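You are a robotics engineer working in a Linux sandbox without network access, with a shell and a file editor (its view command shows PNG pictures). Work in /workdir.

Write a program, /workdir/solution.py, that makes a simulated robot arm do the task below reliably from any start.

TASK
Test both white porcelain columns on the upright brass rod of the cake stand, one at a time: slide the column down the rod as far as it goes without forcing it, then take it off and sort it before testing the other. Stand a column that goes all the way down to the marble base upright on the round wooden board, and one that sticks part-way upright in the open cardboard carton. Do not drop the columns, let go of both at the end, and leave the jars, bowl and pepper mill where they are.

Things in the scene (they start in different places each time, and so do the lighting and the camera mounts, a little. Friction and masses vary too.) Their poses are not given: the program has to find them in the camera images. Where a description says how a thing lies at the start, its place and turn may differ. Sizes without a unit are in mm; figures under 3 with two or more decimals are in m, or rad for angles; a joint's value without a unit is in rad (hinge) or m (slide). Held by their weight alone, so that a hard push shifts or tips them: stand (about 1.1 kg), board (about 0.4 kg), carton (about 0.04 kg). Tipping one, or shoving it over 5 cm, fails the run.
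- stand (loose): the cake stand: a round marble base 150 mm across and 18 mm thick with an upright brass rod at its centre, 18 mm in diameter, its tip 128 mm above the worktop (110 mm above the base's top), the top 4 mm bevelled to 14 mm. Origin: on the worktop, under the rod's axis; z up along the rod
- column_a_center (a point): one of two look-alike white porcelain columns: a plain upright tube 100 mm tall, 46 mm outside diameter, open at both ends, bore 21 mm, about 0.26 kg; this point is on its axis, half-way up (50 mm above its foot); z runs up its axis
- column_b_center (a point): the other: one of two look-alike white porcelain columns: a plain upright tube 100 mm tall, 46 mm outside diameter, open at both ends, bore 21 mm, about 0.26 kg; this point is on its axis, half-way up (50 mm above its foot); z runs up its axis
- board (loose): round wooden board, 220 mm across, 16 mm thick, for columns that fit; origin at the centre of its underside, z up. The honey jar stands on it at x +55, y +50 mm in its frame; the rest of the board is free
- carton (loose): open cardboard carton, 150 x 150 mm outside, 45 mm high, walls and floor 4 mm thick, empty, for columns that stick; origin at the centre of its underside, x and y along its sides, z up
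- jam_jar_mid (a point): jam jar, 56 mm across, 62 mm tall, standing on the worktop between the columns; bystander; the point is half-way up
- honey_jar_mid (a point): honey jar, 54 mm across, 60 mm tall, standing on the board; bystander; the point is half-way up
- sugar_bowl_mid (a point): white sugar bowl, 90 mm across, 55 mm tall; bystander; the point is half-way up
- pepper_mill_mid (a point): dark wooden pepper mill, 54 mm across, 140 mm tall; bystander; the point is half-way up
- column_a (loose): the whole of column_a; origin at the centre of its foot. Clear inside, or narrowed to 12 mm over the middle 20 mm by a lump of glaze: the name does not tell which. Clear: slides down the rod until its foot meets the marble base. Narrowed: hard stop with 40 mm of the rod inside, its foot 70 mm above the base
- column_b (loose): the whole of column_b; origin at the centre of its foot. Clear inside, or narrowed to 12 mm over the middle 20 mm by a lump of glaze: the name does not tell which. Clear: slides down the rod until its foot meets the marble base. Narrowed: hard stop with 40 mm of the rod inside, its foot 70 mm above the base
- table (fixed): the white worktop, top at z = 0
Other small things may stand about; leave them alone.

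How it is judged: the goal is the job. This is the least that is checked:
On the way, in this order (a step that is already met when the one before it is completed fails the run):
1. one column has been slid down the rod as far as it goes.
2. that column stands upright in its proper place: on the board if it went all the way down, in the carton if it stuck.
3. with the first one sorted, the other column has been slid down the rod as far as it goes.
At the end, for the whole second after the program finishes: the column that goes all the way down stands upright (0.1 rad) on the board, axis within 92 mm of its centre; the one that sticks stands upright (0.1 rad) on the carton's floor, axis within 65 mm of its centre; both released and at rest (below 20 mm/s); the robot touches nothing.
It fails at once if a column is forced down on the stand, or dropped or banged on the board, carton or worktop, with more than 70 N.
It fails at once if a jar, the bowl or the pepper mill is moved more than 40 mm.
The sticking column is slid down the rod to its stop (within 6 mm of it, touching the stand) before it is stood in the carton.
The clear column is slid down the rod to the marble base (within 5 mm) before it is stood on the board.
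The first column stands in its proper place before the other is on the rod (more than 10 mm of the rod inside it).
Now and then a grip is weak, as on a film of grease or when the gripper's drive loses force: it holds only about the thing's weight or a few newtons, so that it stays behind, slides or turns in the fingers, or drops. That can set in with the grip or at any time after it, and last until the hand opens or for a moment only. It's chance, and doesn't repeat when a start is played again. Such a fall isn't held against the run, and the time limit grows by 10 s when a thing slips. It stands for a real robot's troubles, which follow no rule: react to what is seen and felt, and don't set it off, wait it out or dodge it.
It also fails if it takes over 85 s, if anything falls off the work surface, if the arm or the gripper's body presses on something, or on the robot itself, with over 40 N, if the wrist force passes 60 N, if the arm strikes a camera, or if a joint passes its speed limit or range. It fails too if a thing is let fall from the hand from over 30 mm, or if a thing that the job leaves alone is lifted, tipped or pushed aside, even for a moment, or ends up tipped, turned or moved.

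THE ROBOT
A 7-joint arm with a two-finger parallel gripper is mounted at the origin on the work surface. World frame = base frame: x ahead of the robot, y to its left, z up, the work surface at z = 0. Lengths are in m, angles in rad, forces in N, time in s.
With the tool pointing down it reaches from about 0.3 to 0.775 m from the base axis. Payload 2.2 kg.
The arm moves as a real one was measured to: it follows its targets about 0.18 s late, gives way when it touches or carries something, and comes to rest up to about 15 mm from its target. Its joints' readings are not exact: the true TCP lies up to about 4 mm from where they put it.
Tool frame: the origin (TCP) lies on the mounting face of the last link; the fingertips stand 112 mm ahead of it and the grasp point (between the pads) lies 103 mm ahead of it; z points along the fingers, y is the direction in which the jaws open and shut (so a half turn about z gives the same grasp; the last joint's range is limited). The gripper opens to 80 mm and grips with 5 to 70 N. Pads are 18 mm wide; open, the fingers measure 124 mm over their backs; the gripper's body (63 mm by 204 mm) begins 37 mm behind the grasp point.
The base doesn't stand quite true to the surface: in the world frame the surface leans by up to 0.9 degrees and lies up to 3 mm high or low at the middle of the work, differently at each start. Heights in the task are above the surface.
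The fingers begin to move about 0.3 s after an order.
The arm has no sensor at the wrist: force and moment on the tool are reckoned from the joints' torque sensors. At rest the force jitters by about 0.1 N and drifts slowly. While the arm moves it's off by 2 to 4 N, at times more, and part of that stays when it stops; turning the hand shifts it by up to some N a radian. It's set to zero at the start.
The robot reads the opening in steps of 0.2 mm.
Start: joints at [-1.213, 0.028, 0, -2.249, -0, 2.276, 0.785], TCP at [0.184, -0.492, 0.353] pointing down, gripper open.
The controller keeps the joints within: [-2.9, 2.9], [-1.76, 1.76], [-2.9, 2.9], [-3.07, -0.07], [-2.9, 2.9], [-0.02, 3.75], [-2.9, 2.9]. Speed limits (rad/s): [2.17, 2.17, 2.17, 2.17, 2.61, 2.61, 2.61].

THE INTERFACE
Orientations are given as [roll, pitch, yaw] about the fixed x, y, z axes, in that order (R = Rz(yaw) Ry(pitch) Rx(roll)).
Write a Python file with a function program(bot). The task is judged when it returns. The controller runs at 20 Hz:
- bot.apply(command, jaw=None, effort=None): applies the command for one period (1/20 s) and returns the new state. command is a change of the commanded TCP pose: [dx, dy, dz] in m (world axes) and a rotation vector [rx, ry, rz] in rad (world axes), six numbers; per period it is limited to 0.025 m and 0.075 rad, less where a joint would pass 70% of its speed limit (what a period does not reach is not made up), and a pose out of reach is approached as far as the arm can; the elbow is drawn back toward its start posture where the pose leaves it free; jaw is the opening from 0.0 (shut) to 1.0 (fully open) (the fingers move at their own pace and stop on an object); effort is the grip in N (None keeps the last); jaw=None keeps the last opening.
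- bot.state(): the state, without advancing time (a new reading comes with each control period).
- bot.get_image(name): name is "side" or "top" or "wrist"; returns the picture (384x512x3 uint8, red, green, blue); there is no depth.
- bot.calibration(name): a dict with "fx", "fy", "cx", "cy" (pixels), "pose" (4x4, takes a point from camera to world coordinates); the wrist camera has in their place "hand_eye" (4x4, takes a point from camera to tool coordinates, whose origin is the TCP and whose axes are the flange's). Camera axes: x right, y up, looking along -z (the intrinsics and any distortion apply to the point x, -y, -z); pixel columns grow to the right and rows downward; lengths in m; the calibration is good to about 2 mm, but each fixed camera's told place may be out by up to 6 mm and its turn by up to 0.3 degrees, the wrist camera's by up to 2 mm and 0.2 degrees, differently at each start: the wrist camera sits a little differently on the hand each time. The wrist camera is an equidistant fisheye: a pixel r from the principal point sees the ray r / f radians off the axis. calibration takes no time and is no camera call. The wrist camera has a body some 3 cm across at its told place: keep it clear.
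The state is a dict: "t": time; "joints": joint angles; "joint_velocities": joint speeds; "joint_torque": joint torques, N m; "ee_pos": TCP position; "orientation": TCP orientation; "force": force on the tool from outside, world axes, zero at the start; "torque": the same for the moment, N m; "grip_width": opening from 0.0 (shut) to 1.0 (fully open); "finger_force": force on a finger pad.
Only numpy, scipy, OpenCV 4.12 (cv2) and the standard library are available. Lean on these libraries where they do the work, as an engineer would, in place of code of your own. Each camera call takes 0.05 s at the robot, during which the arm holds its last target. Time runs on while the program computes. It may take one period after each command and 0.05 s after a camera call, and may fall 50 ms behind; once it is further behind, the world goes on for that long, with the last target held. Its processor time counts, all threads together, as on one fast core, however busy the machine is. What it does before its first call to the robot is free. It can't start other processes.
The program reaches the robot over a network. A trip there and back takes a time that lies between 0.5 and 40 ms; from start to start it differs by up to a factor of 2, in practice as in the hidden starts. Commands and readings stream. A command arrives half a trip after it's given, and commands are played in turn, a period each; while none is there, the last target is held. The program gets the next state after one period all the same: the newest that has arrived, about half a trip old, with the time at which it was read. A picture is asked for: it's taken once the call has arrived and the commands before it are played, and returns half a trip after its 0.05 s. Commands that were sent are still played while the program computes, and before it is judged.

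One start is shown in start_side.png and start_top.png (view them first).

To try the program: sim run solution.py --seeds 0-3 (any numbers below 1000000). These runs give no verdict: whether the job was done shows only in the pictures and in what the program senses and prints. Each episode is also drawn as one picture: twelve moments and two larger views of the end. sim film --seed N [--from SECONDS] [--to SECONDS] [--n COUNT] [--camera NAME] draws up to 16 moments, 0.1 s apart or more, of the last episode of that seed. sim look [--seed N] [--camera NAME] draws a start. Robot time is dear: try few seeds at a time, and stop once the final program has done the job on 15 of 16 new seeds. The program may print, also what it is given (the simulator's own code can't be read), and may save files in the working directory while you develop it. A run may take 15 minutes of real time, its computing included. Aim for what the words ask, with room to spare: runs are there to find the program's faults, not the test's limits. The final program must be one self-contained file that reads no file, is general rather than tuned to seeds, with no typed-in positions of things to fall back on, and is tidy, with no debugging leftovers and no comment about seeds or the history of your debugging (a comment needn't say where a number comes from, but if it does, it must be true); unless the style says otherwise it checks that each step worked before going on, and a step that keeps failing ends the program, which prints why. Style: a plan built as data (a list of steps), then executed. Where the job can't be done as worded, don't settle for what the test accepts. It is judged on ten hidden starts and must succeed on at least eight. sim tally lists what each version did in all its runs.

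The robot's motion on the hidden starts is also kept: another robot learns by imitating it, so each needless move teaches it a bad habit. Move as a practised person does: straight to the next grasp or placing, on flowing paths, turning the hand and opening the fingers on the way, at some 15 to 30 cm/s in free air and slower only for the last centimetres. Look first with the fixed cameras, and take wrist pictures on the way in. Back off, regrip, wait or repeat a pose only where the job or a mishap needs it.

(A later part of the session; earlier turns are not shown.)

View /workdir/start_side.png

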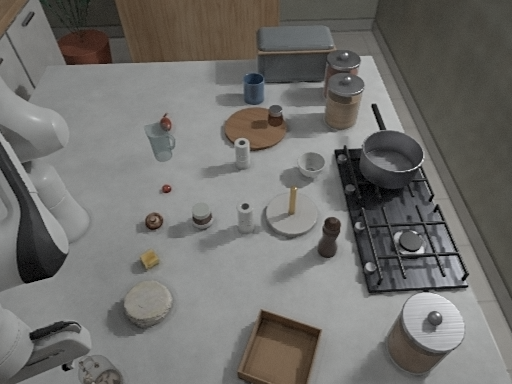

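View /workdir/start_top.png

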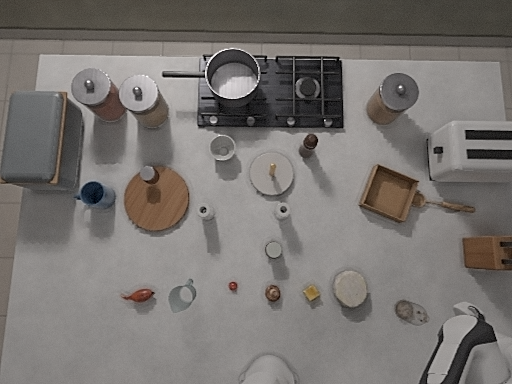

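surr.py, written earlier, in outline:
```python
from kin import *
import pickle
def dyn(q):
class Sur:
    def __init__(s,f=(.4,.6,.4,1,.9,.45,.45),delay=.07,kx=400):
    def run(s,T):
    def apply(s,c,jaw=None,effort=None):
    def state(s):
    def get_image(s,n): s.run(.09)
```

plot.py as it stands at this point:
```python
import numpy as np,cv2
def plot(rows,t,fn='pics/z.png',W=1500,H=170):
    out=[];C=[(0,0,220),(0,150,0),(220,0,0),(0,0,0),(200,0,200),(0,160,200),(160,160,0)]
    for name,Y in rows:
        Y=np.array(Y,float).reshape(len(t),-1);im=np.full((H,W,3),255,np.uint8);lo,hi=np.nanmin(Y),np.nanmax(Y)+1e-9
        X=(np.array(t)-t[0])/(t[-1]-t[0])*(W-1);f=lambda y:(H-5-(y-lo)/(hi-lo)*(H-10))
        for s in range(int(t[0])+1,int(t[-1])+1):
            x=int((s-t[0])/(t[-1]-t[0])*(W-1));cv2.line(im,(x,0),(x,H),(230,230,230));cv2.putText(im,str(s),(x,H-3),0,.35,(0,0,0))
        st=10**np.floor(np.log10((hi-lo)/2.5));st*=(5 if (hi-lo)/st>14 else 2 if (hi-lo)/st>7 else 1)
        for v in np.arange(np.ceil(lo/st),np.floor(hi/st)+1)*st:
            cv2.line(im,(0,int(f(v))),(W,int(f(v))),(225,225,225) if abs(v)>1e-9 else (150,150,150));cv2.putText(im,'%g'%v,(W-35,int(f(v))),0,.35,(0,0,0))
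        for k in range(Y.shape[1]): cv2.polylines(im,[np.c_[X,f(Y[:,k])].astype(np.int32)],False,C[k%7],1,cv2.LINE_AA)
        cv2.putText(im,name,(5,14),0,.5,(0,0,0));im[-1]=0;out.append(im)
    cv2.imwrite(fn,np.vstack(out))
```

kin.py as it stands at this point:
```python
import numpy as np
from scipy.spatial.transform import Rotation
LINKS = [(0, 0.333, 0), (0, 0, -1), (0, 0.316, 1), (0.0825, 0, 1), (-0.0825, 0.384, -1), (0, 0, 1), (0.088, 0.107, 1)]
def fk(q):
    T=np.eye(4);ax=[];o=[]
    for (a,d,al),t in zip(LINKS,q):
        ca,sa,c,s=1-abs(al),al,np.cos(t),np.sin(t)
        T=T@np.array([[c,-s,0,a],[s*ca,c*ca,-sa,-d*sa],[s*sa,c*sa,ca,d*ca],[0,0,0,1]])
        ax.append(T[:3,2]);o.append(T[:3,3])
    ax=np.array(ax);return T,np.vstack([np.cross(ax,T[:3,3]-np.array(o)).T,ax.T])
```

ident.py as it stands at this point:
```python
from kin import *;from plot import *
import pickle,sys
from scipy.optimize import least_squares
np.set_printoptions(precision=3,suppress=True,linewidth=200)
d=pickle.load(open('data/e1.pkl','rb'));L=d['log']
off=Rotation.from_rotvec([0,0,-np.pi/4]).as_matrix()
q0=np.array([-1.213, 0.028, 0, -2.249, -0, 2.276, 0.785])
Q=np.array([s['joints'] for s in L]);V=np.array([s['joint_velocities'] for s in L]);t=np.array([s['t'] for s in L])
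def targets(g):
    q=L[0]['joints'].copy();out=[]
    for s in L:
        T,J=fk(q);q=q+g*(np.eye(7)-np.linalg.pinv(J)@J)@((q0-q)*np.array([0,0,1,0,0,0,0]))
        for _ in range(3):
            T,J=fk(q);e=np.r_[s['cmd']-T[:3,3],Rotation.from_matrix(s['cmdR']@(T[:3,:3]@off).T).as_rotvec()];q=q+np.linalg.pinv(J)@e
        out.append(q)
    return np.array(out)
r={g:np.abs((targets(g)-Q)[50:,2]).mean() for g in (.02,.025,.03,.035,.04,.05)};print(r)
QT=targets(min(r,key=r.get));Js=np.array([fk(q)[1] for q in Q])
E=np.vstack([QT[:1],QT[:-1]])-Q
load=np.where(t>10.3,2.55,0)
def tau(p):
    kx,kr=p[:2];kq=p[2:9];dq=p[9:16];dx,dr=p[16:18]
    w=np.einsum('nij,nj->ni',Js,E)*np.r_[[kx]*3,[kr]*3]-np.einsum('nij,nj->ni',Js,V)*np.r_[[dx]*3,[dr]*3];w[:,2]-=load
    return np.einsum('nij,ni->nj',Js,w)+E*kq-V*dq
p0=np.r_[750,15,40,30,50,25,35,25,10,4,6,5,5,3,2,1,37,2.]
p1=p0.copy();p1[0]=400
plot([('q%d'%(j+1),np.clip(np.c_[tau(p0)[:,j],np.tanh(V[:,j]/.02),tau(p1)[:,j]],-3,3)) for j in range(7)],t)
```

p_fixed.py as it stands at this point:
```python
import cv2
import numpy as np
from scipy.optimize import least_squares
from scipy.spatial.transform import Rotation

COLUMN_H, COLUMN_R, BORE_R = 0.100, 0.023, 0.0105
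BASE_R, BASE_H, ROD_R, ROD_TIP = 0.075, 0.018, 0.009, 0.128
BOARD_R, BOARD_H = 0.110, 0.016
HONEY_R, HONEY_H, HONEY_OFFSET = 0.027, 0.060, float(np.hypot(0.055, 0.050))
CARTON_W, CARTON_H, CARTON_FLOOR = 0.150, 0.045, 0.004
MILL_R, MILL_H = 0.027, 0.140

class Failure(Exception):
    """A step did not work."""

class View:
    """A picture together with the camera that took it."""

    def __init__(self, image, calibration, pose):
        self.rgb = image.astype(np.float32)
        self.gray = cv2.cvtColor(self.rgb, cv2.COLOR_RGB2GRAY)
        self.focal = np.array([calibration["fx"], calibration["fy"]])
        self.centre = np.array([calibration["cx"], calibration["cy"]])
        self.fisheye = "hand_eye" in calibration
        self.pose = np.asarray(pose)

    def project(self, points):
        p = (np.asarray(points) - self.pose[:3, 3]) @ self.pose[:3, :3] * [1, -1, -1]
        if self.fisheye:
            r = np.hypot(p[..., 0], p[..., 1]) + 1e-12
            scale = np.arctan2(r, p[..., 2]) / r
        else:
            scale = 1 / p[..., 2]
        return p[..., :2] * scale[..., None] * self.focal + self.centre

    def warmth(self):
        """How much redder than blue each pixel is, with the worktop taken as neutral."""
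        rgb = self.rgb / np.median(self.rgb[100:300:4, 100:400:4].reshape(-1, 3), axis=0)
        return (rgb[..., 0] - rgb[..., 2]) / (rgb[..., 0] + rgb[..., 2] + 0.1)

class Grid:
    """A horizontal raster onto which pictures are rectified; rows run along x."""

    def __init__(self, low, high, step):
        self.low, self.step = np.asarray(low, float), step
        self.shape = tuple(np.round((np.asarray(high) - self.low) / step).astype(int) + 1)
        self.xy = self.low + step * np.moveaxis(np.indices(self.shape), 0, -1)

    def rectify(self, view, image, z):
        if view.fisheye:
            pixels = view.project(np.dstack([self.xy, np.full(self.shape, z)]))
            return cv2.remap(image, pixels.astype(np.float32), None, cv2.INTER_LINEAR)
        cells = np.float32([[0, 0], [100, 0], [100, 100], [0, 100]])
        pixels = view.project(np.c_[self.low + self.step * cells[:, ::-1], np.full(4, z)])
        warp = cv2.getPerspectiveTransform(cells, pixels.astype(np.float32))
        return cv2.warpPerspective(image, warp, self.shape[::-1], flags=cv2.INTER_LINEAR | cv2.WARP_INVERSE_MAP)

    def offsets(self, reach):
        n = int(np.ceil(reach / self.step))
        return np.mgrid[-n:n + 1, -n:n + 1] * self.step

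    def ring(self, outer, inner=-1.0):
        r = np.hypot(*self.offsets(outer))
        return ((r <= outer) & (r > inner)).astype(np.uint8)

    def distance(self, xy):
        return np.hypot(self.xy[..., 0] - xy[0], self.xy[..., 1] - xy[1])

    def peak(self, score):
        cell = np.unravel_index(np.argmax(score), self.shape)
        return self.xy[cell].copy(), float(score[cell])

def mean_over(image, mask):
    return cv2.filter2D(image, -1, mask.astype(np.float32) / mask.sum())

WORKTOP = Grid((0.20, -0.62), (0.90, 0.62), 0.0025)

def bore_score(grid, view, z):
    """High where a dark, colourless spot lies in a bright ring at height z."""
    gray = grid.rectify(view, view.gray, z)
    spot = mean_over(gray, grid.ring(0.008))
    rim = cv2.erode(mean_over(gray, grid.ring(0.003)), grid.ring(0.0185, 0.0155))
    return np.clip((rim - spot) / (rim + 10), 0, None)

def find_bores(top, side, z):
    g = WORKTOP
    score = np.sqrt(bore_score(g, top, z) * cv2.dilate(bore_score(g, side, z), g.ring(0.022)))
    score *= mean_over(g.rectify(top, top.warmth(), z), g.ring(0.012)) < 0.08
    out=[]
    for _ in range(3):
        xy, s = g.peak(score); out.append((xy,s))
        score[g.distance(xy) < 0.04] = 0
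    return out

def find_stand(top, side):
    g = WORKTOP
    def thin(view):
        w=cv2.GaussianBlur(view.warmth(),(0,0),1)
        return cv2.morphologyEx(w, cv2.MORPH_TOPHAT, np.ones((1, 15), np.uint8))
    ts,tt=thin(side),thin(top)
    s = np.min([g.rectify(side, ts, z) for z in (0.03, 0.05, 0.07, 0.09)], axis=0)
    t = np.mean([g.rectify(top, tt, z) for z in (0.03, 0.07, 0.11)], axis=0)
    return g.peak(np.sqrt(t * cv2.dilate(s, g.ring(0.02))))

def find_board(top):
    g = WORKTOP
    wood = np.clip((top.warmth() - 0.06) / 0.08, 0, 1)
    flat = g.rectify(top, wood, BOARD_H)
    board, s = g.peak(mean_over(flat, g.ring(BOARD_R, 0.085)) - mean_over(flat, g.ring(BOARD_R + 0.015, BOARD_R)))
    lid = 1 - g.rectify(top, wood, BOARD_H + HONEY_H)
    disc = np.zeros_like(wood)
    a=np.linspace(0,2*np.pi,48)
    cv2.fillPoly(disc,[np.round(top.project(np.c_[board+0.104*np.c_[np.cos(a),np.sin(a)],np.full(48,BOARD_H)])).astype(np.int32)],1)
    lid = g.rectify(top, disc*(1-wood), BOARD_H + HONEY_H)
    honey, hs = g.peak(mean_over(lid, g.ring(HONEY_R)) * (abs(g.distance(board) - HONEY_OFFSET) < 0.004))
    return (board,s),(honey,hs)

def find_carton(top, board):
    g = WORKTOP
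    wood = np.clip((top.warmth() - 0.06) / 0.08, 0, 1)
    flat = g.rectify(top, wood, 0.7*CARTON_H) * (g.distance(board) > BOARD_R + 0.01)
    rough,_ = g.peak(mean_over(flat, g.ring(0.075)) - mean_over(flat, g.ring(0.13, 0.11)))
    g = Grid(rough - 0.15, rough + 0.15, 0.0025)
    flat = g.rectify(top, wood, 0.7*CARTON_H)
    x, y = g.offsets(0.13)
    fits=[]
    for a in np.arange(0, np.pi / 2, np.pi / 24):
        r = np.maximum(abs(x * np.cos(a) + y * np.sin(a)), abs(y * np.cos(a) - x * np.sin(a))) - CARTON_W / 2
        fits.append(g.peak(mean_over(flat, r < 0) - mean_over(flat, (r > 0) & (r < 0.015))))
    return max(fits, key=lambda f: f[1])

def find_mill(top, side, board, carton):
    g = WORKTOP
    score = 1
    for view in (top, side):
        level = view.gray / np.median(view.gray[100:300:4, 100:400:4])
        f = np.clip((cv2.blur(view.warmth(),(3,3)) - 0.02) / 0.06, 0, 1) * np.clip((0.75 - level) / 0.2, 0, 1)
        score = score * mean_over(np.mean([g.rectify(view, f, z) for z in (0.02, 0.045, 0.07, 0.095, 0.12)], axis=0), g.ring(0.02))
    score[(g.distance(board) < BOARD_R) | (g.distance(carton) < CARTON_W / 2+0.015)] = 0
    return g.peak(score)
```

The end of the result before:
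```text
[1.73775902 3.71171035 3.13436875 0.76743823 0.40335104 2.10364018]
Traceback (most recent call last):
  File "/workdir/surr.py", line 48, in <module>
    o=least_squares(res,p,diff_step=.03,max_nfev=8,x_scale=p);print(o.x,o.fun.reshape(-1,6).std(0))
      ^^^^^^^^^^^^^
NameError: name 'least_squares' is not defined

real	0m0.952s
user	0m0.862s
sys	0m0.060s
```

```bash
cd /workdir; sed -i '2a from scipy.optimize import least_squares' surr.py; sed -i 's/max_nfev=8/max_nfev=15/' surr.py; time OMP_NUM_THREADS=1 python3 surr.py
```

```text
[1.73775902 3.71171035 3.13436875 0.76743823 0.40335104 2.10364018]
[0.17328764 0.96929683 0.48808136 1.0235833  1.30707136 0.48504442
 0.45156274 0.13772371 1.07431431 2.98585803] [1.02827434 0.62824819 0.69835895 0.44460749 0.25190179 0.55640668]

real	0m55.700s
user	0m55.418s
sys	0m0.085s
```

```bash
cd /workdir; cat > p_arm.py <<'E'
# ---------------------------------------------------------------- the arm

PERIOD = 0.05
GRASP_AHEAD, JAW_SPAN = 0.103, 0.080
# Link offset a, link length d and twist in quarter turns (modified Denavit-Hartenberg).
LINKS = [(0, 0.333, 0), (0, 0, -1), (0, 0.316, 1), (0.0825, 0, 1),
         (-0.0825, 0.384, -1), (0, 0, 1), (0.088, 0.107, 1)]
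# The arm is modelled as damped springs, at the tool and at the joints, with dry joint friction.
TOOL_SPRING, JOINT_SPRING = np.diag([420] * 3 + [15] * 3), np.diag([40, 30, 50, 25, 35, 25, 10])
TOOL_DAMPER, JOINT_DAMPER = np.diag([37] * 3 + [2] * 3), np.diag([4, 6, 5, 5, 3, 2, 1])
FRICTION = np.array([0.25, 0.8, 0.4, 0.9, 1.0, 0.42, 0.42])
DELAY = 0.125
RAMP = 0.4
TURN_SPEED = 0.9
G=dict(kp=0.5,ki=2.0,lam=4,vs=0.02,ff=1.0,fs=1.0,sp=0.05)


def jacobian(joints):
    frame, axes, origins = np.eye(4), [], []
    for (a, d, twist), q in zip(LINKS, joints):
        ca, sa, c, s = 1 - abs(twist), twist, np.cos(q), np.sin(q)
        frame = frame @ [[c, -s, 0, a], [s * ca, c * ca, -sa, -d * sa],
                         [s * sa, c * sa, ca, d * ca], [0, 0, 0, 1]]
        axes.append(frame[:3, 2])
        origins.append(frame[:3, 3])
    return np.vstack([np.cross(axes, frame[:3, 3] - origins).T, np.transpose(axes)])


def tool_frame(pose):
    """TCP frame of a hand pose: grasp point x, y, z, lean about world x and y, yaw."""
    turn = Rotation.from_rotvec([pose[3], pose[4], 0]) * Rotation.from_euler("xyz", [np.pi, 0, pose[5]])
    frame = np.eye(4)
    frame[:3, :3] = turn.as_matrix()
    frame[:3, 3] = pose[:3] - GRASP_AHEAD * frame[:3, 2]
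    return frame


def measured_frame(state):
    frame = np.eye(4)
    frame[:3, :3] = Rotation.from_euler("xyz", state["orientation"]).as_matrix()
    frame[:3, 3] = state["ee_pos"]
    return frame


def difference(to, start):
    """Shift and rotation vector, in world axes, from one frame to another."""
    return np.r_[to[:3, 3] - start[:3, 3], Rotation.from_matrix(to[:3, :3] @ start[:3, :3].T).as_rotvec()]


def displaced(frame, change):
    moved = np.eye(4)
    moved[:3, :3] = Rotation.from_rotvec(change[3:]).as_matrix() @ frame[:3, :3]
    moved[:3, 3] = frame[:3, 3] + change[:3]
    return moved


def progress(elapsed, cruise):
    """Share done of a stroke that would take `cruise` at full speed and is eased in and out."""
    def eased(t):
        u = min(max(t / RAMP, 0.0), 1.0)
        return RAMP * (u ** 3 - u ** 4 / 2) + max(t - RAMP, 0.0)
    return (eased(elapsed) - eased(elapsed - cruise)) / cruise


class Arm:
    """Follows a path made of overlapping straight strokes, making up for lag, friction and load."""

    def __init__(self, bot):
        self.bot = bot
        self.state = bot.state()
        self.sent = self.frame
        self.origin = np.r_[self.grasp_point, 0, 0, self.state["orientation"][2]]
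        self.strokes = []
        self.trim = np.zeros(6)
        self.error = np.zeros(6)
        self.load = 0.0
        self.jaw = 1.0

    @property
    def now(self):
        return self.state["t"]

    @property
    def frame(self):
        return measured_frame(self.state)

    @property
    def grasp_point(self):
        return (self.frame @ [0, 0, GRASP_AHEAD, 1])[:3]

    @property
    def goal(self):
        return self.origin + sum(change for _, _, change in self.strokes)

    def planned(self, t):
        return self.origin + sum(progress(t - start, cruise) * change for start, cruise, change in self.strokes)

    def aim(self, goal, speed):
        """Start a stroke; returns the time from which a next one blends in without slowing."""
        change = goal - self.goal
        cruise = max(np.linalg.norm(change[:3]) / speed, np.linalg.norm(change[3:]) / TURN_SPEED, PERIOD)
        self.strokes.append((self.now, cruise, change))
        return self.now + cruise

    def tick(self):
        self.state = self.bot.state()
        t = self.now
        while self.strokes and t > sum(self.strokes[0][:2]) + RAMP + DELAY:
            self.origin = self.origin + self.strokes.pop(0)[2]
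        wanted = tool_frame(self.planned(t))
        velocity = difference(tool_frame(self.planned(t + PERIOD)), wanted) / PERIOD
        self.error = difference(tool_frame(self.planned(t - DELAY)), self.frame)
        joints = self.state["joints"]
        jac = jacobian(joints)
        inverse = np.linalg.pinv(jac)
        elbow_return = -0.6 * joints[2] * (np.eye(7) - inverse @ jac)[:, 2]
        rates = inverse @ velocity + elbow_return
        torque = (G['ff']*(jac.T @ TOOL_DAMPER @ jac + JOINT_DAMPER) @ rates + jac[2] * self.load
                  + G['fs']*FRICTION * np.tanh((rates + G['lam'] * inverse @ self.error) / G['vs']))
        lead = jac @ np.linalg.solve(jac.T @ TOOL_SPRING @ jac + JOINT_SPRING, torque)
        limit=np.array([.003]*3+[.015]*3)
        self.trim += G['ki'] * PERIOD * np.clip(self.error,-limit,limit)/(1+(velocity/(G['sp']*np.array([1,1,1,4,4,4])))**2)
        self.trim=np.clip(self.trim,-3*limit,3*limit)
        command = difference(displaced(wanted, lead + self.trim + G['kp'] * self.error), self.sent)
        command /= max(1, np.linalg.norm(command[:3]) / 0.0245, np.linalg.norm(command[3:]) / 0.073,
                       np.abs(inverse @ command).max() / 0.068)
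        self.sent = displaced(self.sent, command)
        self.state = self.bot.apply(command, jaw=self.jaw, effort=50)

    def run_until(self, t):
        while self.now < t - PERIOD / 2:
            self.tick()
E
cat > tune.py <<'E'
import numpy as np,sys
from scipy.spatial.transform import Rotation
from surr import Sur
from plot import plot
exec(open('p_arm.py').read())
F=np.array([.2,.95,.48,1.02,1.25,.48,.45])
def trial(fs,delay,col,rod,yaw,show=False):
    b=Sur(F*fs,delay,430);a=Arm(b);log=[];tk=a.tick;w=[0]
    def tick():
        tk();f=a.frame;e=(f@[0,0,.187,1]-tool_frame(a.planned(a.now-DELAY))@[0,0,.187,1])[:3];log.append(np.r_[a.now,e*1e3,a.error[3:]*1e3,w[0],a.grasp_point,a.sent[:3,3]])
    a.tick=tick
    def go(p,sp,ex=0,W=0): w[0]=W;a.run_until(a.aim(np.r_[p,0,0,yaw],sp)+ex)
    go([*col,.16],.25);go([*col,.085],.09,0);w[0]=1;a.run_until(a.now+.9);a.load=2.6;b.load=2.6*fs
    go([*col,.24],.25);go([rod[0]-.04,rod[1],.24],.25,.3);go([*rod,.23],.08,.4);go([*rod,.205],.03,0,1);go([*rod,.11],.07,.6,1);go([*rod,.24],.14,0,1);go([.55,.35,.2],.25,.6)
    L=np.array(log);m=L[:,7]>0
    if show: plot([('foot err',L[:,1:4]),('rot',np.clip(L[:,4:7],-30,30)),('w',L[:,7]),('vel',np.gradient(L[:,8:11],L[:,0],axis=0)),('cmd vel',np.gradient(L[:,11:14],L[:,0],axis=0))],L[:,0])
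    return np.r_[np.sqrt((L[m][:,[1,2,3,4,5]]**2).mean(0)),np.abs(np.diff(L[:,11:14],2,axis=0)).mean()*1e3]
C=[(1,.138,(.43,-.11),(.6,.02),0),(.7,.14,(.45,.2),(.68,-.02),.3),(1.3,.11,(.39,-.2),(.52,-.07),-.5),(1,.12,(.5,.1),(.72,.06),0)]
def cost(g):
    G.update(g);r=np.array([trial(*c) for c in C]).mean(0);return r@[1,1,.15,.08,.08,1.5],r
if __name__=='__main__':
    from multiprocessing import Pool
    np.set_printoptions(precision=2,suppress=True)
    best=dict(G);bc=cost(best);print(bc);rng=np.random.default_rng(0)
    with Pool(4) as P:
        for it in range(10):
            gs=[{k:v*np.exp(rng.normal()*(.1 if k in('ff','fs') else .35)) for k,v in best.items()} for _ in range(12)]
            for g,c in zip(gs,P.map(cost,gs)):
                if c[0]<bc[0]: best,bc=g,c
            print({k:round(float(v),3) for k,v in best.items()},bc)
    G.update(best);trial(*C[0],show=True)
E
time OMP_NUM_THREADS=1 python3 tune.py
```

View /workdir/pics/z.png

```text
(np.float64(4.255155467946943), array([0.99, 1.51, 2.86, 2.92, 1.9 , 0.62]))
{'kp': 0.323, 'ki': 1.548, 'lam': 3.306, 'vs': 0.018, 'ff': 1.042, 'fs': 1.11, 'sp': 0.048} (np.float64(3.615090322409879), array([0.91, 1.03, 2.56, 2.97, 1.82, 0.6 ]))
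{'kp': 0.196, 'ki': 1.694, 'lam': 2.71, 'vs': 0.012, 'ff': 0.939, 'fs': 1.14, 'sp': 0.054} (np.float64(3.4811013532201702), array([0.89, 0.88, 2.92, 2.97, 1.78, 0.59]))
{'kp': 0.066, 'ki': 1.136, 'lam': 4.266, 'vs': 0.011, 'ff': 1.023, 'fs': 1.086, 'sp': 0.1} (np.float64(3.381465214408277), array([0.91, 0.75, 2.9 , 2.99, 1.78, 0.6 ]))
{'kp': 0.06, 'ki': 1.259, 'lam': 2.515, 'vs': 0.014, 'ff': 0.999, 'fs': 1.125, 'sp': 0.089} (np.float64(3.362247777768494), array([0.94, 0.75, 2.89, 3.3 , 1.88, 0.55]))
{'kp': 0.05, 'ki': 0.895, 'lam': 2.024, 'vs': 0.01, 'ff': 1.037, 'fs': 1.218, 'sp': 0.075} (np.float64(3.3053349037035886), array([0.85, 0.72, 2.59, 3.16, 2.12, 0.62]))
{'kp': 0.038, 'ki': 0.655, 'lam': 3.051, 'vs': 0.009, 'ff': 1.122, 'fs': 1.07, 'sp': 0.038} (np.float64(3.2510536714206415), array([0.77, 0.78, 2.4 , 3.49, 1.92, 0.6 ]))
{'kp': 0.046, 'ki': 0.952, 'lam': 2.582, 'vs': 0.012, 'ff': 1.115, 'fs': 1.192, 'sp': 0.027} (np.float64(3.2464756530177796), array([0.85, 0.73, 2.19, 3.14, 2.06, 0.61]))
{'kp': 0.039, 'ki': 1.043, 'lam': 2.566, 'vs': 0.012, 'ff': 1.043, 'fs': 1.161, 'sp': 0.021} (np.float64(3.162423243761821), array([0.78, 0.73, 2.45, 3.22, 1.96, 0.58]))
{'kp': 0.039, 'ki': 1.043, 'lam': 2.566, 'vs': 0.012, 'ff': 1.043, 'fs': 1.161, 'sp': 0.021} (np.float64(3.162423243761821), array([0.78, 0.73, 2.45, 3.22, 1.96, 0.58]))
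{'kp': 0.037, 'ki': 0.916, 'lam': 2.511, 'vs': 0.009, 'ff': 0.974, 'fs': 1.089, 'sp': 0.026} (np.float64(3.161904684539309), array([0.71, 0.75, 2.95, 3.44, 1.9 , 0.56]))

real	1m3.833s
user	4m2.228s
sys	0m0.237s
```

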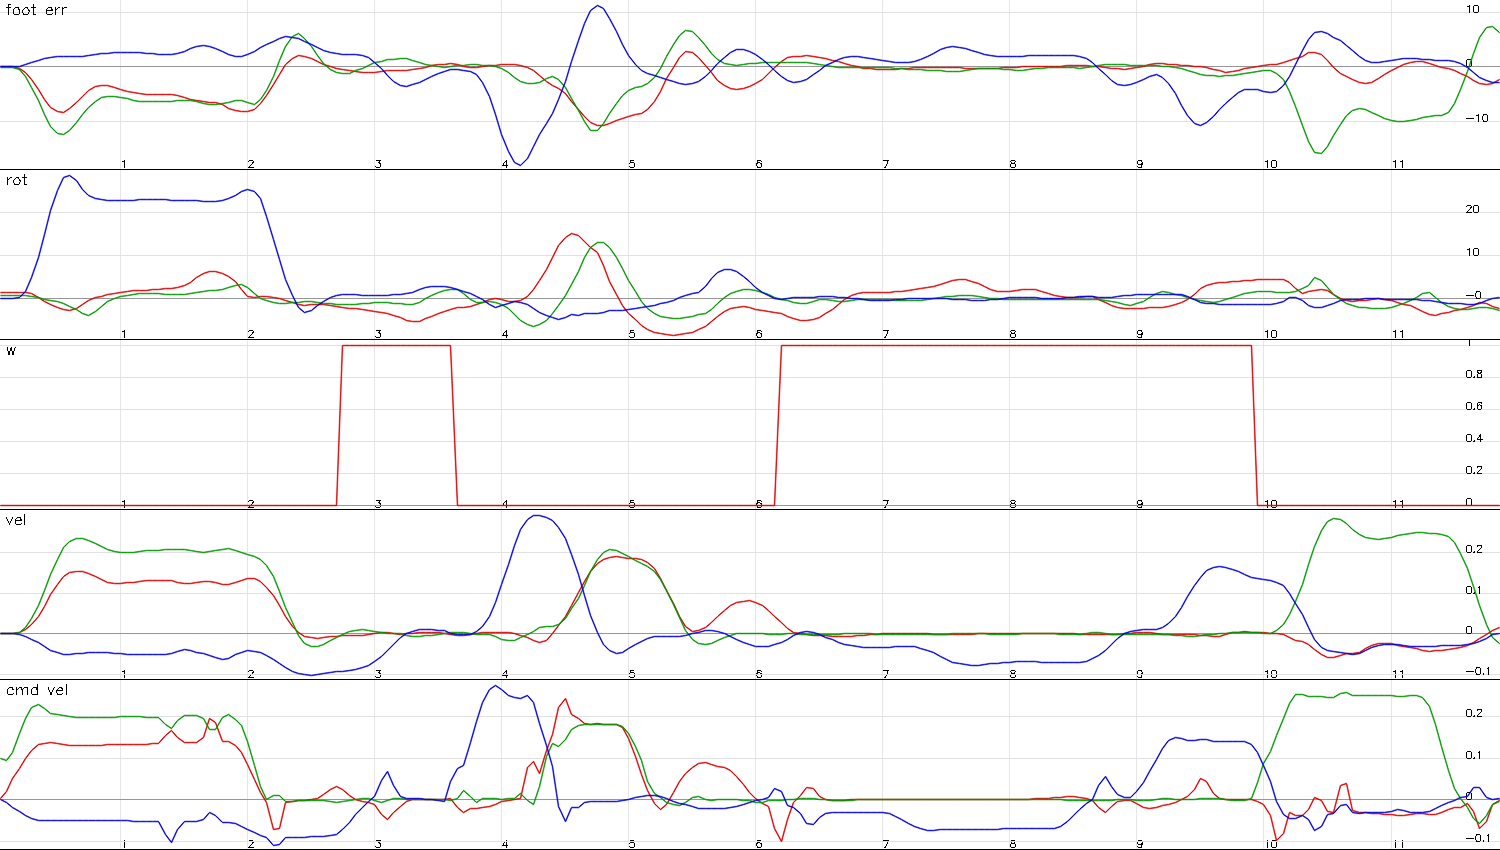

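```bash
cd /workdir; python3 - <<'E'
from surr import *
L=pickle.load(open('data/e1.pkl','rb'))['log'][::15]
A=[];b=[]
for s in L:
    J=fk(s['joints'])[1];A.append(np.c_[(J[:3].T@J[:3]).ravel(),np.array([np.diag(e).ravel() for e in np.eye(7)]).T]);b.append(dyn(s['joints']).ravel())
x=np.linalg.lstsq(np.vstack(A),np.concatenate(b),rcond=None)[0];print(x)
s=open('p_arm.py').read()
s=s.replace("FRICTION = np.array([0.25, 0.8, 0.4, 0.9, 1.0, 0.42, 0.42])","TOOL_MASS, JOINT_MASS = np.diag([4] * 3 + [0] * 3), np.diag([0.2, 0.8, 0.2, 0.2, 0.1, 0.1, 0.1])\nFRICTION = np.array([0.25, 0.9, 0.45, 1.0, 1.1, 0.46, 0.45])")
s=s.replace("""        velocity = difference(tool_frame(self.planned(t + PERIOD)), wanted) / PERIOD
""","""        back, ahead = (difference(tool_frame(self.planned(t + dt)), wanted) for dt in (-PERIOD, PERIOD))
        velocity, acceleration = (ahead - back) / (2 * PERIOD), (ahead + back) / PERIOD ** 2
""").replace("+ jac[2] * self.load\n","+ jac[2] * self.load\n                  + G['m']*(jac.T @ TOOL_MASS @ jac + JOINT_MASS) @ inverse @ acceleration\n").replace("DELAY = 0.125","DELAY = 0.135").replace("RAMP = 0.4","RAMP = 0.5")
s=s.replace("G=dict(kp=0.5,ki=2.0,lam=4,vs=0.02,ff=1.0,fs=1.0,sp=0.05)","G=dict(kp=0.1,ki=1.2,lam=3,vs=0.013,ff=1.0,fs=1.0,sp=0.04,m=1)")
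open('p_arm.py','w').write(s)
E
sed -i "s/def cost(g):/def cost(g):/; s/range(10):/range(5):/" tune.py; OMP_NUM_THREADS=1 python3 tune.py
python3 - <<'E'
import pickle,cv2,numpy as np
d=pickle.load(open('data/e1.pkl','rb'));P=d['pics']
c=lambda i,y,x,h,w,f:cv2.resize(P[i][0][y:y+h,x:x+w,::-1],None,fx=f,fy=f,interpolation=cv2.INTER_CUBIC)
im=np.vstack([np.hstack([c(16,180,190,200,200,3),c(24,30,185,200,200,3)]),np.hstack([c(10,180,230,120,120,5),c(28,70,185,200,200,3)])])
cv2.imwrite('pics/z2.png',np.clip(im*1.4,0,255).astype(np.uint8))
E
```

View /workdir/pics/z2.png

```text
[ 4.33652765  0.31166338  0.73034979  0.1771106  -0.05818752  0.1346245
  0.06580576  0.108     ]
(np.float64(2.3838801979303748), array([0.61, 0.56, 1.14, 2.8 , 1.53, 0.46]))
{'kp': 0.137, 'ki': 1.24, 'lam': 2.313, 'vs': 0.009, 'ff': 0.955, 'fs': 1.022, 'sp': 0.028, 'm': 0.929} (np.float64(2.3373553531907008), array([0.52, 0.54, 1.33, 2.61, 1.47, 0.5 ]))
{'kp': 0.137, 'ki': 1.24, 'lam': 2.313, 'vs': 0.009, 'ff': 0.955, 'fs': 1.022, 'sp': 0.028, 'm': 0.929} (np.float64(2.3373553531907008), array([0.52, 0.54, 1.33, 2.61, 1.47, 0.5 ]))
{'kp': 0.137, 'ki': 1.24, 'lam': 2.313, 'vs': 0.009, 'ff': 0.955, 'fs': 1.022, 'sp': 0.028, 'm': 0.929} (np.float64(2.3373553531907008), array([0.52, 0.54, 1.33, 2.61, 1.47, 0.5 ]))
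{'kp': 0.137, 'ki': 1.24, 'lam': 2.313, 'vs': 0.009, 'ff': 0.955, 'fs': 1.022, 'sp': 0.028, 'm': 0.929} (np.float64(2.3373553531907008), array([0.52, 0.54, 1.33, 2.61, 1.47, 0.5 ]))
{'kp': 0.137, 'ki': 1.24, 'lam': 2.313, 'vs': 0.009, 'ff': 0.955, 'fs': 1.022, 'sp': 0.028, 'm': 0.929} (np.float64(2.3373553531907008), array([0.52, 0.54, 1.33, 2.61, 1.47, 0.5 ]))
```

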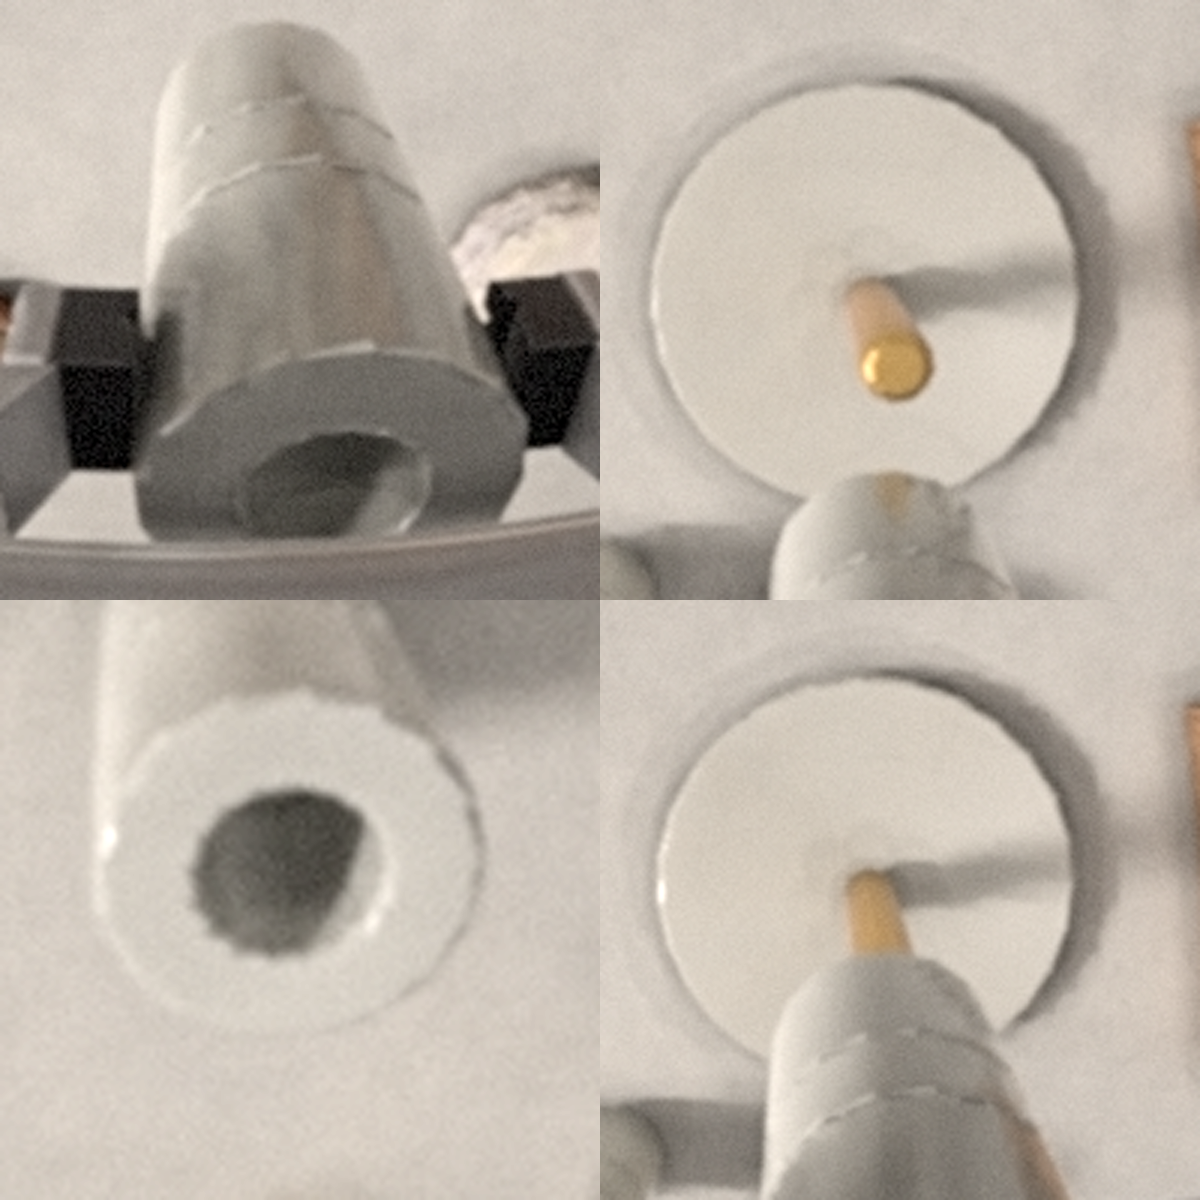

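```bash
cd /workdir; cat > p_fit.py <<'E'
# ---------------------------------------------------------------- outline fitting

def unit(v):
    return v / np.linalg.norm(v, axis=-1, keepdims=True)


def leaning(slope):
    return unit(np.r_[slope, 1.0])


def facing(centre, axis, eye):
    """Two directions square to an axis: towards the eye, and sideways."""
    sideways = unit(np.cross(axis, eye - centre))
    return np.cross(sideways, axis), sideways


def arc(centre, axis, radius, eye, count, start=-np.pi, stop=np.pi):
    """Points and tangents of a circle; angles count from the side nearest the eye."""
    front, sideways = facing(centre, axis, eye)
    a = (start + (np.arange(count) + 0.5) / count * (stop - start))[:, None]
    return np.c_[centre + radius * (np.cos(a) * front + np.sin(a) * sideways),
                 np.cos(a) * sideways - np.sin(a) * front]


def flanks(top, axis, radius, eye, depths):
    """Points and tangents of a cylinder's two silhouette lines, at depths below its top."""
    front, sideways = facing(top, axis, eye)
    c = min(radius / ((eye - top) @ front), 0.9)
    points = np.vstack([top + radius * (c * front + s * np.sqrt(1 - c * c) * sideways) - np.outer(depths, axis)
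                        for s in (-1, 1)])
    return np.c_[points, np.tile(axis, (len(points), 1))]


def column_outline(top, axis, eye):
    return np.vstack([arc(top, axis, COLUMN_R-0.0003, eye, 48), arc(top, axis, BORE_R+0.0002, eye, 32),
                      flanks(top, axis, COLUMN_R-0.0003, eye, np.linspace(0.03, 0.095, 12)),
                      arc(top - COLUMN_H * axis, axis, COLUMN_R-0.0003, eye, 24, -1.15, 1.15)])


def stand_outline(tip, axis, eye):
    return np.vstack([arc(tip - (ROD_TIP - BASE_H) * axis, axis, BASE_R, eye, 72),
                      arc(tip - 0.004 * axis, axis, ROD_R, eye, 20, 1.4, 2 * np.pi - 1.4),
                      flanks(tip, axis, ROD_R, eye, np.linspace(0.008, 0.1, 8))])


def fit_outline(view, outline, guess, spread):
    """Move an outline onto the picture's edges; returns its parameters and the share that found an edge."""
    rng = np.random.default_rng(0)
    guess, spread = np.asarray(guess, float), np.asarray(spread, float)
    mean, root = np.zeros(len(guess)), np.eye(len(guess))
    for reach, blurs in ((40, (3.0, 2.0, 1.2)), (10, (0.8, 0.4, 0.3))):
        params, about = guess + spread * mean, mean
        model = outline(params)
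        pixels = view.project(model[:, :3])
        normals = unit(view.project(model[:, :3] + 1e-4 * model[:, 3:]) - pixels) @ [[0, 1], [-1, 0]]
        slopes = np.array([np.sum((view.project(outline(params + 0.01 * step)[:, :3]) - pixels) * normals, axis=1)
                           for step in np.diag(spread)]) / 0.01
        seen = view.sees(model[:, :3])
        if seen.mean() < 0.4:
            return guess, 0.0
        strength = view.edge_profiles(pixels[seen], normals[seen], reach)
        rows = np.arange(len(strength)) * strength.shape[1]
        for blur in blurs:
            soft = cv2.GaussianBlur(strength, (0, 1), 2 * blur).ravel()
            trials = mean + rng.standard_normal((1500 if blur > 2 else 500, len(mean))) @ root.T
            cells = np.clip(2 * ((trials - about) @ slopes[:, seen] + reach) + 0.5, 0, 4 * reach).astype(int)
            support = soft[cells + rows].mean(axis=1)
            best = np.argsort(0.004 * np.sum(trials ** 2, axis=1) - support)[:20]
            mean = trials[best[:5]].mean(axis=0)
            root = 1.3 * np.linalg.cholesky(np.cov(trials[best].T) + 1e-5 * np.eye(len(mean)))
    return guess + spread * mean, float(support[best[0]])
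E
python3 - <<'E'
s=open('p_fixed.py').read()
s=s.replace('''    def warmth(self):''','''    def sees(self, points):
        """Which points fall inside the picture and are not behind the gripper's body."""
        pixels = self.project(points)
        inside = np.all((pixels > 2) & (pixels < np.array(self.gray.shape[::-1]) - 3), axis=-1)
        if self.fisheye:
            p = (points - self.pose[:3, 3]) @ self.pose[:3, :3]
            inside &= p[..., 1] > 0.61 * p[..., 2]
        return inside

    def edge_profiles(self, pixels, normals, reach):
        """Edge strength, from 0 to 1, every half pixel along each normal."""
        along = np.arange(-reach - 1, reach + 1.1, 0.5)[None, :, None]
        where = (pixels[:, None] + along * normals[:, None]).astype(np.float32)
        across = (normals @ [[0, 1], [-1, 0]]).astype(np.float32)[:, None]
        strip = sum(cv2.remap(self.rgb, where + k * across, None, cv2.INTER_LINEAR, borderMode=cv2.BORDER_REPLICATE)
                    for k in (-1, 0, 1)) / 3
        step = strip[:, 4:] - strip[:, :-4]
        contrast = np.hypot(step.mean(axis=2), 0.5 * (step[..., 0] - step[..., 2]))
        return contrast / (contrast + 8)

    def warmth(self):''')
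open('p_fixed.py','w').write(s)
E
cat > t_fit.py <<'E'
import pickle,time
for f in('p_fixed','p_arm','p_fit'): exec(open(f+'.py').read())
from kin import fk
np.set_printoptions(precision=1,suppress=True,linewidth=200)
d=pickle.load(open('data/e1.pkl','rb'));cal=d['cal'];ims=[]
O=np.eye(4);O[:3,:3]=Rotation.from_rotvec([0,0,-np.pi/4]).as_matrix()
from scipy.interpolate import CubicHermiteSpline as H
import sys
back=float(sys.argv[1])
for i,(im,a,b,k) in enumerate(d['pics']):
    if i<4: continue
    q=H([a['t'],b['t']],[a['joints'],b['joints']],[a['joint_velocities'],b['joint_velocities']])(b['t']-back)
    F=fk(q)[0]@O;t0=time.process_time();v=View(im,cal,F@cal['hand_eye']);eye=v.pose[:3,3];out=[];txt=''
    if i<16:
        o=lambda p:column_outline(p,leaning([0,0]),eye);p,s=fit_outline(v,o,[*d['col'],.1],[.006,.006,.004]);out.append(o(p));txt+=f'col {p*1e3} {s:.2f} '
    if i>=14:
        o=lambda p:column_outline(F[:3,:3]@p[:3]+F[:3,3],-F[:3,:3]@leaning(p[3:]),eye);p,s=fit_outline(v,o,[0,0,.087,0,0],[.003,.0015,.003,.02,.005]);out.append(o(p));txt+=f'held {p*1e3} foot {(p[:3]+.1*leaning(p[3:]))*1e3} {s:.2f} '
    if i>=20:
        o=lambda p:stand_outline(p[:3],leaning(p[3:]),eye);p,s=fit_outline(v,o,[*d['rod'],.128,0,0],[.006,.006,.004,.008,.008]);out.append(o(p));txt+=f'rod {p*1e3} {s:.2f}'
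    print(i,'%.0fms'%((time.process_time()-t0)*1e3),(b['ee_pos']-a['ee_pos'])/(b['t']-a['t'])*100,txt)
    if i in(5,10,16,21,24,28):
        z=cv2.resize(im[:,:,::-1],None,fx=2,fy=2)
        for u in v.project(np.vstack(out)[:,:3]): cv2.circle(z,tuple(np.round(u*2+.5).astype(int)),1,(0,0,255),-1)
        ims.append(z[20:740,320:820])
cv2.imwrite('pics/z.png',np.vstack([np.hstack(ims[:3]),np.hstack(ims[3:])]))
E
OMP_NUM_THREADS=1 python3 t_fit.py 0.05;  OMP_NUM_THREADS=1 python3 t_fit.py 0.08
```

View /workdir/pics/z.png

```text
4 18ms [13.5 22.7 -2.8] col [ 425.1 -109.1   93. ] 0.68 
5 11ms [ 9.2 18.  -3.1] col [ 424.1 -114.5   93.9] 0.58 
6 11ms [ 5.1  9.4 -2. ] col [ 423.9 -116.9   94.8] 0.56 
7 9ms [-0. -0. -0.] col [ 424.4 -117.4   96.5] 0.58 
8 9ms [0. 0. 0.] col [ 424.2 -117.5   96.5] 0.59 
9 9ms [ 0.2 -0.1 -0.9] col [ 424.3 -117.5   96.5] 0.59 
10 9ms [ 0.9 -0.4 -6.4] col [ 424.5 -117.3   96.7] 0.59 
11 13ms [ 0.5 -0.4 -9.5] col [ 425.9 -117.2   99. ] 0.57 
12 10ms [-0.2 -0.1 -8.8] col [ 425.6 -116.8   98.8] 0.57 
13 9ms [-0.4  0.1 -4.9] col [ 425.7 -116.8   98.3] 0.60 
14 17ms [0. 0. 0.] col [ 424.9 -116.9   97.8] 0.58 held [-9.1  1.8 88.7  3.1  1.5] foot [ -8.8   1.9 188.7] 0.58 
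15 18ms [-0.  0. -0.] col [ 425.9 -114.8   98.9] 0.59 held [ -7.3  -0.4  87.1 -14.   -1.3] foot [ -8.7  -0.5 187.1] 0.59 
16 10ms [ 0.  0. -0.] held [-8.  -0.4 87.2 -6.7 -3.9] foot [ -8.6  -0.7 187.2] 0.60 
17 13ms [0.7 2.2 0.2] held [-8.  -0.4 87.3 -6.9 -3.3] foot [ -8.7  -0.7 187.3] 0.59 
18 9ms [6.4 7.7 1.7] held [-7.9 -0.4 87.2 -8.6 -2.2] foot [ -8.7  -0.7 187.2] 0.60 
19 9ms [ 9.6 10.1  1.1] held [ -7.5  -0.4  87.  -11.3  -4.7] foot [ -8.6  -0.9 187. ] 0.61 
20 17ms [ 9.9 10.1  1.2] held [-7.8 -0.5 87.1 -6.3 -1.8] foot [ -8.4  -0.7 187.1] 0.62 rod [585.1  18.3 121.9   8.9  -2.8] 0.76
21 18ms [8.2 8.1 0.8] held [-7.8 -0.5 87.  -5.3 -1.6] foot [ -8.3  -0.6 187. ] 0.60 rod [585.1  17.5 122.8  11.   -1.4] 0.75
22 20ms [4.2 3.7 0.1] held [ -6.8  -0.3  86.7 -16.9  -3.3] foot [ -8.5  -0.6 186.7] 0.62 rod [585.   17.  123.8   6.7  -0.2] 0.71
23 17ms [0. 0. 0.] held [ -6.7  -0.5  86.6 -19.4  -1.2] foot [ -8.7  -0.6 186.6] 0.61 rod [584.7  16.8 123.8   4.5  -0.6] 0.69
24 17ms [ 1.2 -0.   0.4] held [ -6.9  -0.3  86.9 -18.8  -4.2] foot [ -8.8  -0.7 186.8] 0.61 rod [585.   16.8 123.8   6.5  -0.9] 0.69
25 20ms [ 3.9 -0.   0.3] held [ -6.7  -0.4  86.5 -19.2  -1.9] foot [ -8.6  -0.5 186.4] 0.61 rod [584.7  16.9 124.4   5.9  -0.1] 0.69
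26 17ms [ 4.5 -0.   0.1] held [ -7.3  -0.3  87.4 -15.3  -4.3] foot [ -8.8  -0.7 187.4] 0.59 rod [585.5  16.8 123.9  11.7   1.4] 0.64
27 18ms [ 2.7 -0.  -0.1] held [-8.  -0.2 87.6 -7.3 -5. ] foot [ -8.8  -0.7 187.6] 0.61 rod [584.5  15.7 124.9   5.2  -6.4] 0.57
28 18ms [ 0. -0. -0.] held [ -7.2  -0.3  87.2 -16.3  -3.4] foot [ -8.8  -0.7 187.2] 0.61 rod [584.   16.7 125.7   2.3   0.7] 0.56
4 13ms [13.5 22.7 -2.8] col [ 423.8 -116.    92.8] 0.68 
5 9ms [ 9.2 18.  -3.1] col [ 420.7 -119.4   97.8] 0.37 
6 10ms [ 5.1  9.4 -2. ] col [ 421.2 -119.1   93.1] 0.51 
7 9ms [-0. -0. -0.] col [ 424.1 -117.4   95.8] 0.59 
8 9ms [0. 0. 0.] col [ 424.2 -117.6   96.6] 0.59 
9 9ms [ 0.2 -0.1 -0.9] col [ 423.9 -117.5   96.1] 0.59 
10 9ms [ 0.9 -0.4 -6.4] col [ 423.9 -117.3   97.9] 0.60 
11 10ms [ 0.5 -0.4 -9.5] col [ 425.3 -117.1  101. ] 0.56 
12 9ms [-0.2 -0.1 -8.8] col [ 425.1 -116.7  101. ] 0.56 
13 9ms [-0.4  0.1 -4.9] col [ 424.9 -116.9   98.8] 0.59 
14 17ms [0. 0. 0.] col [ 424.9 -116.9   97.8] 0.58 held [-9.1  1.8 88.7  3.1  1.5] foot [ -8.8   1.9 188.7] 0.58 
15 17ms [-0.  0. -0.] col [ 426.  -114.7   99. ] 0.59 held [ -7.3  -0.4  87.1 -14.   -1.3] foot [ -8.7  -0.5 187.1] 0.59 
16 10ms [ 0.  0. -0.] held [-8.  -0.4 87.2 -6.7 -3.9] foot [ -8.6  -0.7 187.2] 0.60 
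17 11ms [0.7 2.2 0.2] held [-8.  -0.4 87.3 -6.9 -3.3] foot [ -8.7  -0.7 187.3] 0.59 
18 10ms [6.4 7.7 1.7] held [-7.9 -0.4 87.2 -8.6 -2.2] foot [ -8.7  -0.7 187.2] 0.60 
19 9ms [ 9.6 10.1  1.1] held [ -7.5  -0.4  87.  -11.3  -4.7] foot [ -8.6  -0.9 187. ] 0.61 
20 18ms [ 9.9 10.1  1.2] held [-7.8 -0.5 87.1 -6.3 -1.8] foot [ -8.4  -0.7 187.1] 0.62 rod [581.7  15.8 120.6   7.3  -3.6] 0.73
21 18ms [8.2 8.1 0.8] held [-7.8 -0.5 87.  -5.3 -1.6] foot [ -8.3  -0.6 187. ] 0.60 rod [582.6  14.9 122.8   9.1   0.1] 0.74
22 18ms [4.2 3.7 0.1] held [ -6.8  -0.3  86.7 -16.9  -3.3] foot [ -8.5  -0.6 186.7] 0.62 rod [583.8  15.6 123.1   7.8   0. ] 0.71
23 17ms [0. 0. 0.] held [ -6.7  -0.5  86.6 -19.4  -1.2] foot [ -8.7  -0.6 186.6] 0.61 rod [584.6  17.  123.5   4.3   0.4] 0.69
24 17ms [ 1.2 -0.   0.4] held [ -6.9  -0.3  86.9 -18.8  -4.2] foot [ -8.8  -0.7 186.8] 0.61 rod [584.6  16.8 124.2   6.6  -0.2] 0.69
25 18ms [ 3.9 -0.   0.3] held [ -6.7  -0.4  86.5 -19.2  -1.9] foot [ -8.6  -0.5 186.4] 0.61 rod [583.3  16.7 122.9   4.4   0.2] 0.68
26 16ms [ 4.5 -0.   0.1] held [ -7.3  -0.3  87.4 -15.3  -4.3] foot [ -8.8  -0.7 187.4] 0.59 rod [583.8  16.5 123.7  10.   -0.2] 0.64
27 16ms [ 2.7 -0.  -0.1] held [-8.  -0.2 87.6 -7.3 -5. ] foot [ -8.8  -0.7 187.6] 0.61 rod [582.9  17.3 124.4  -0.8   6.2] 0.56
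28 16ms [ 0. -0. -0.] held [ -7.2  -0.3  87.2 -16.3  -3.4] foot [ -8.8  -0.7 187.2] 0.61 rod [584.   16.8 125.4   2.    1. ] 0.56
```

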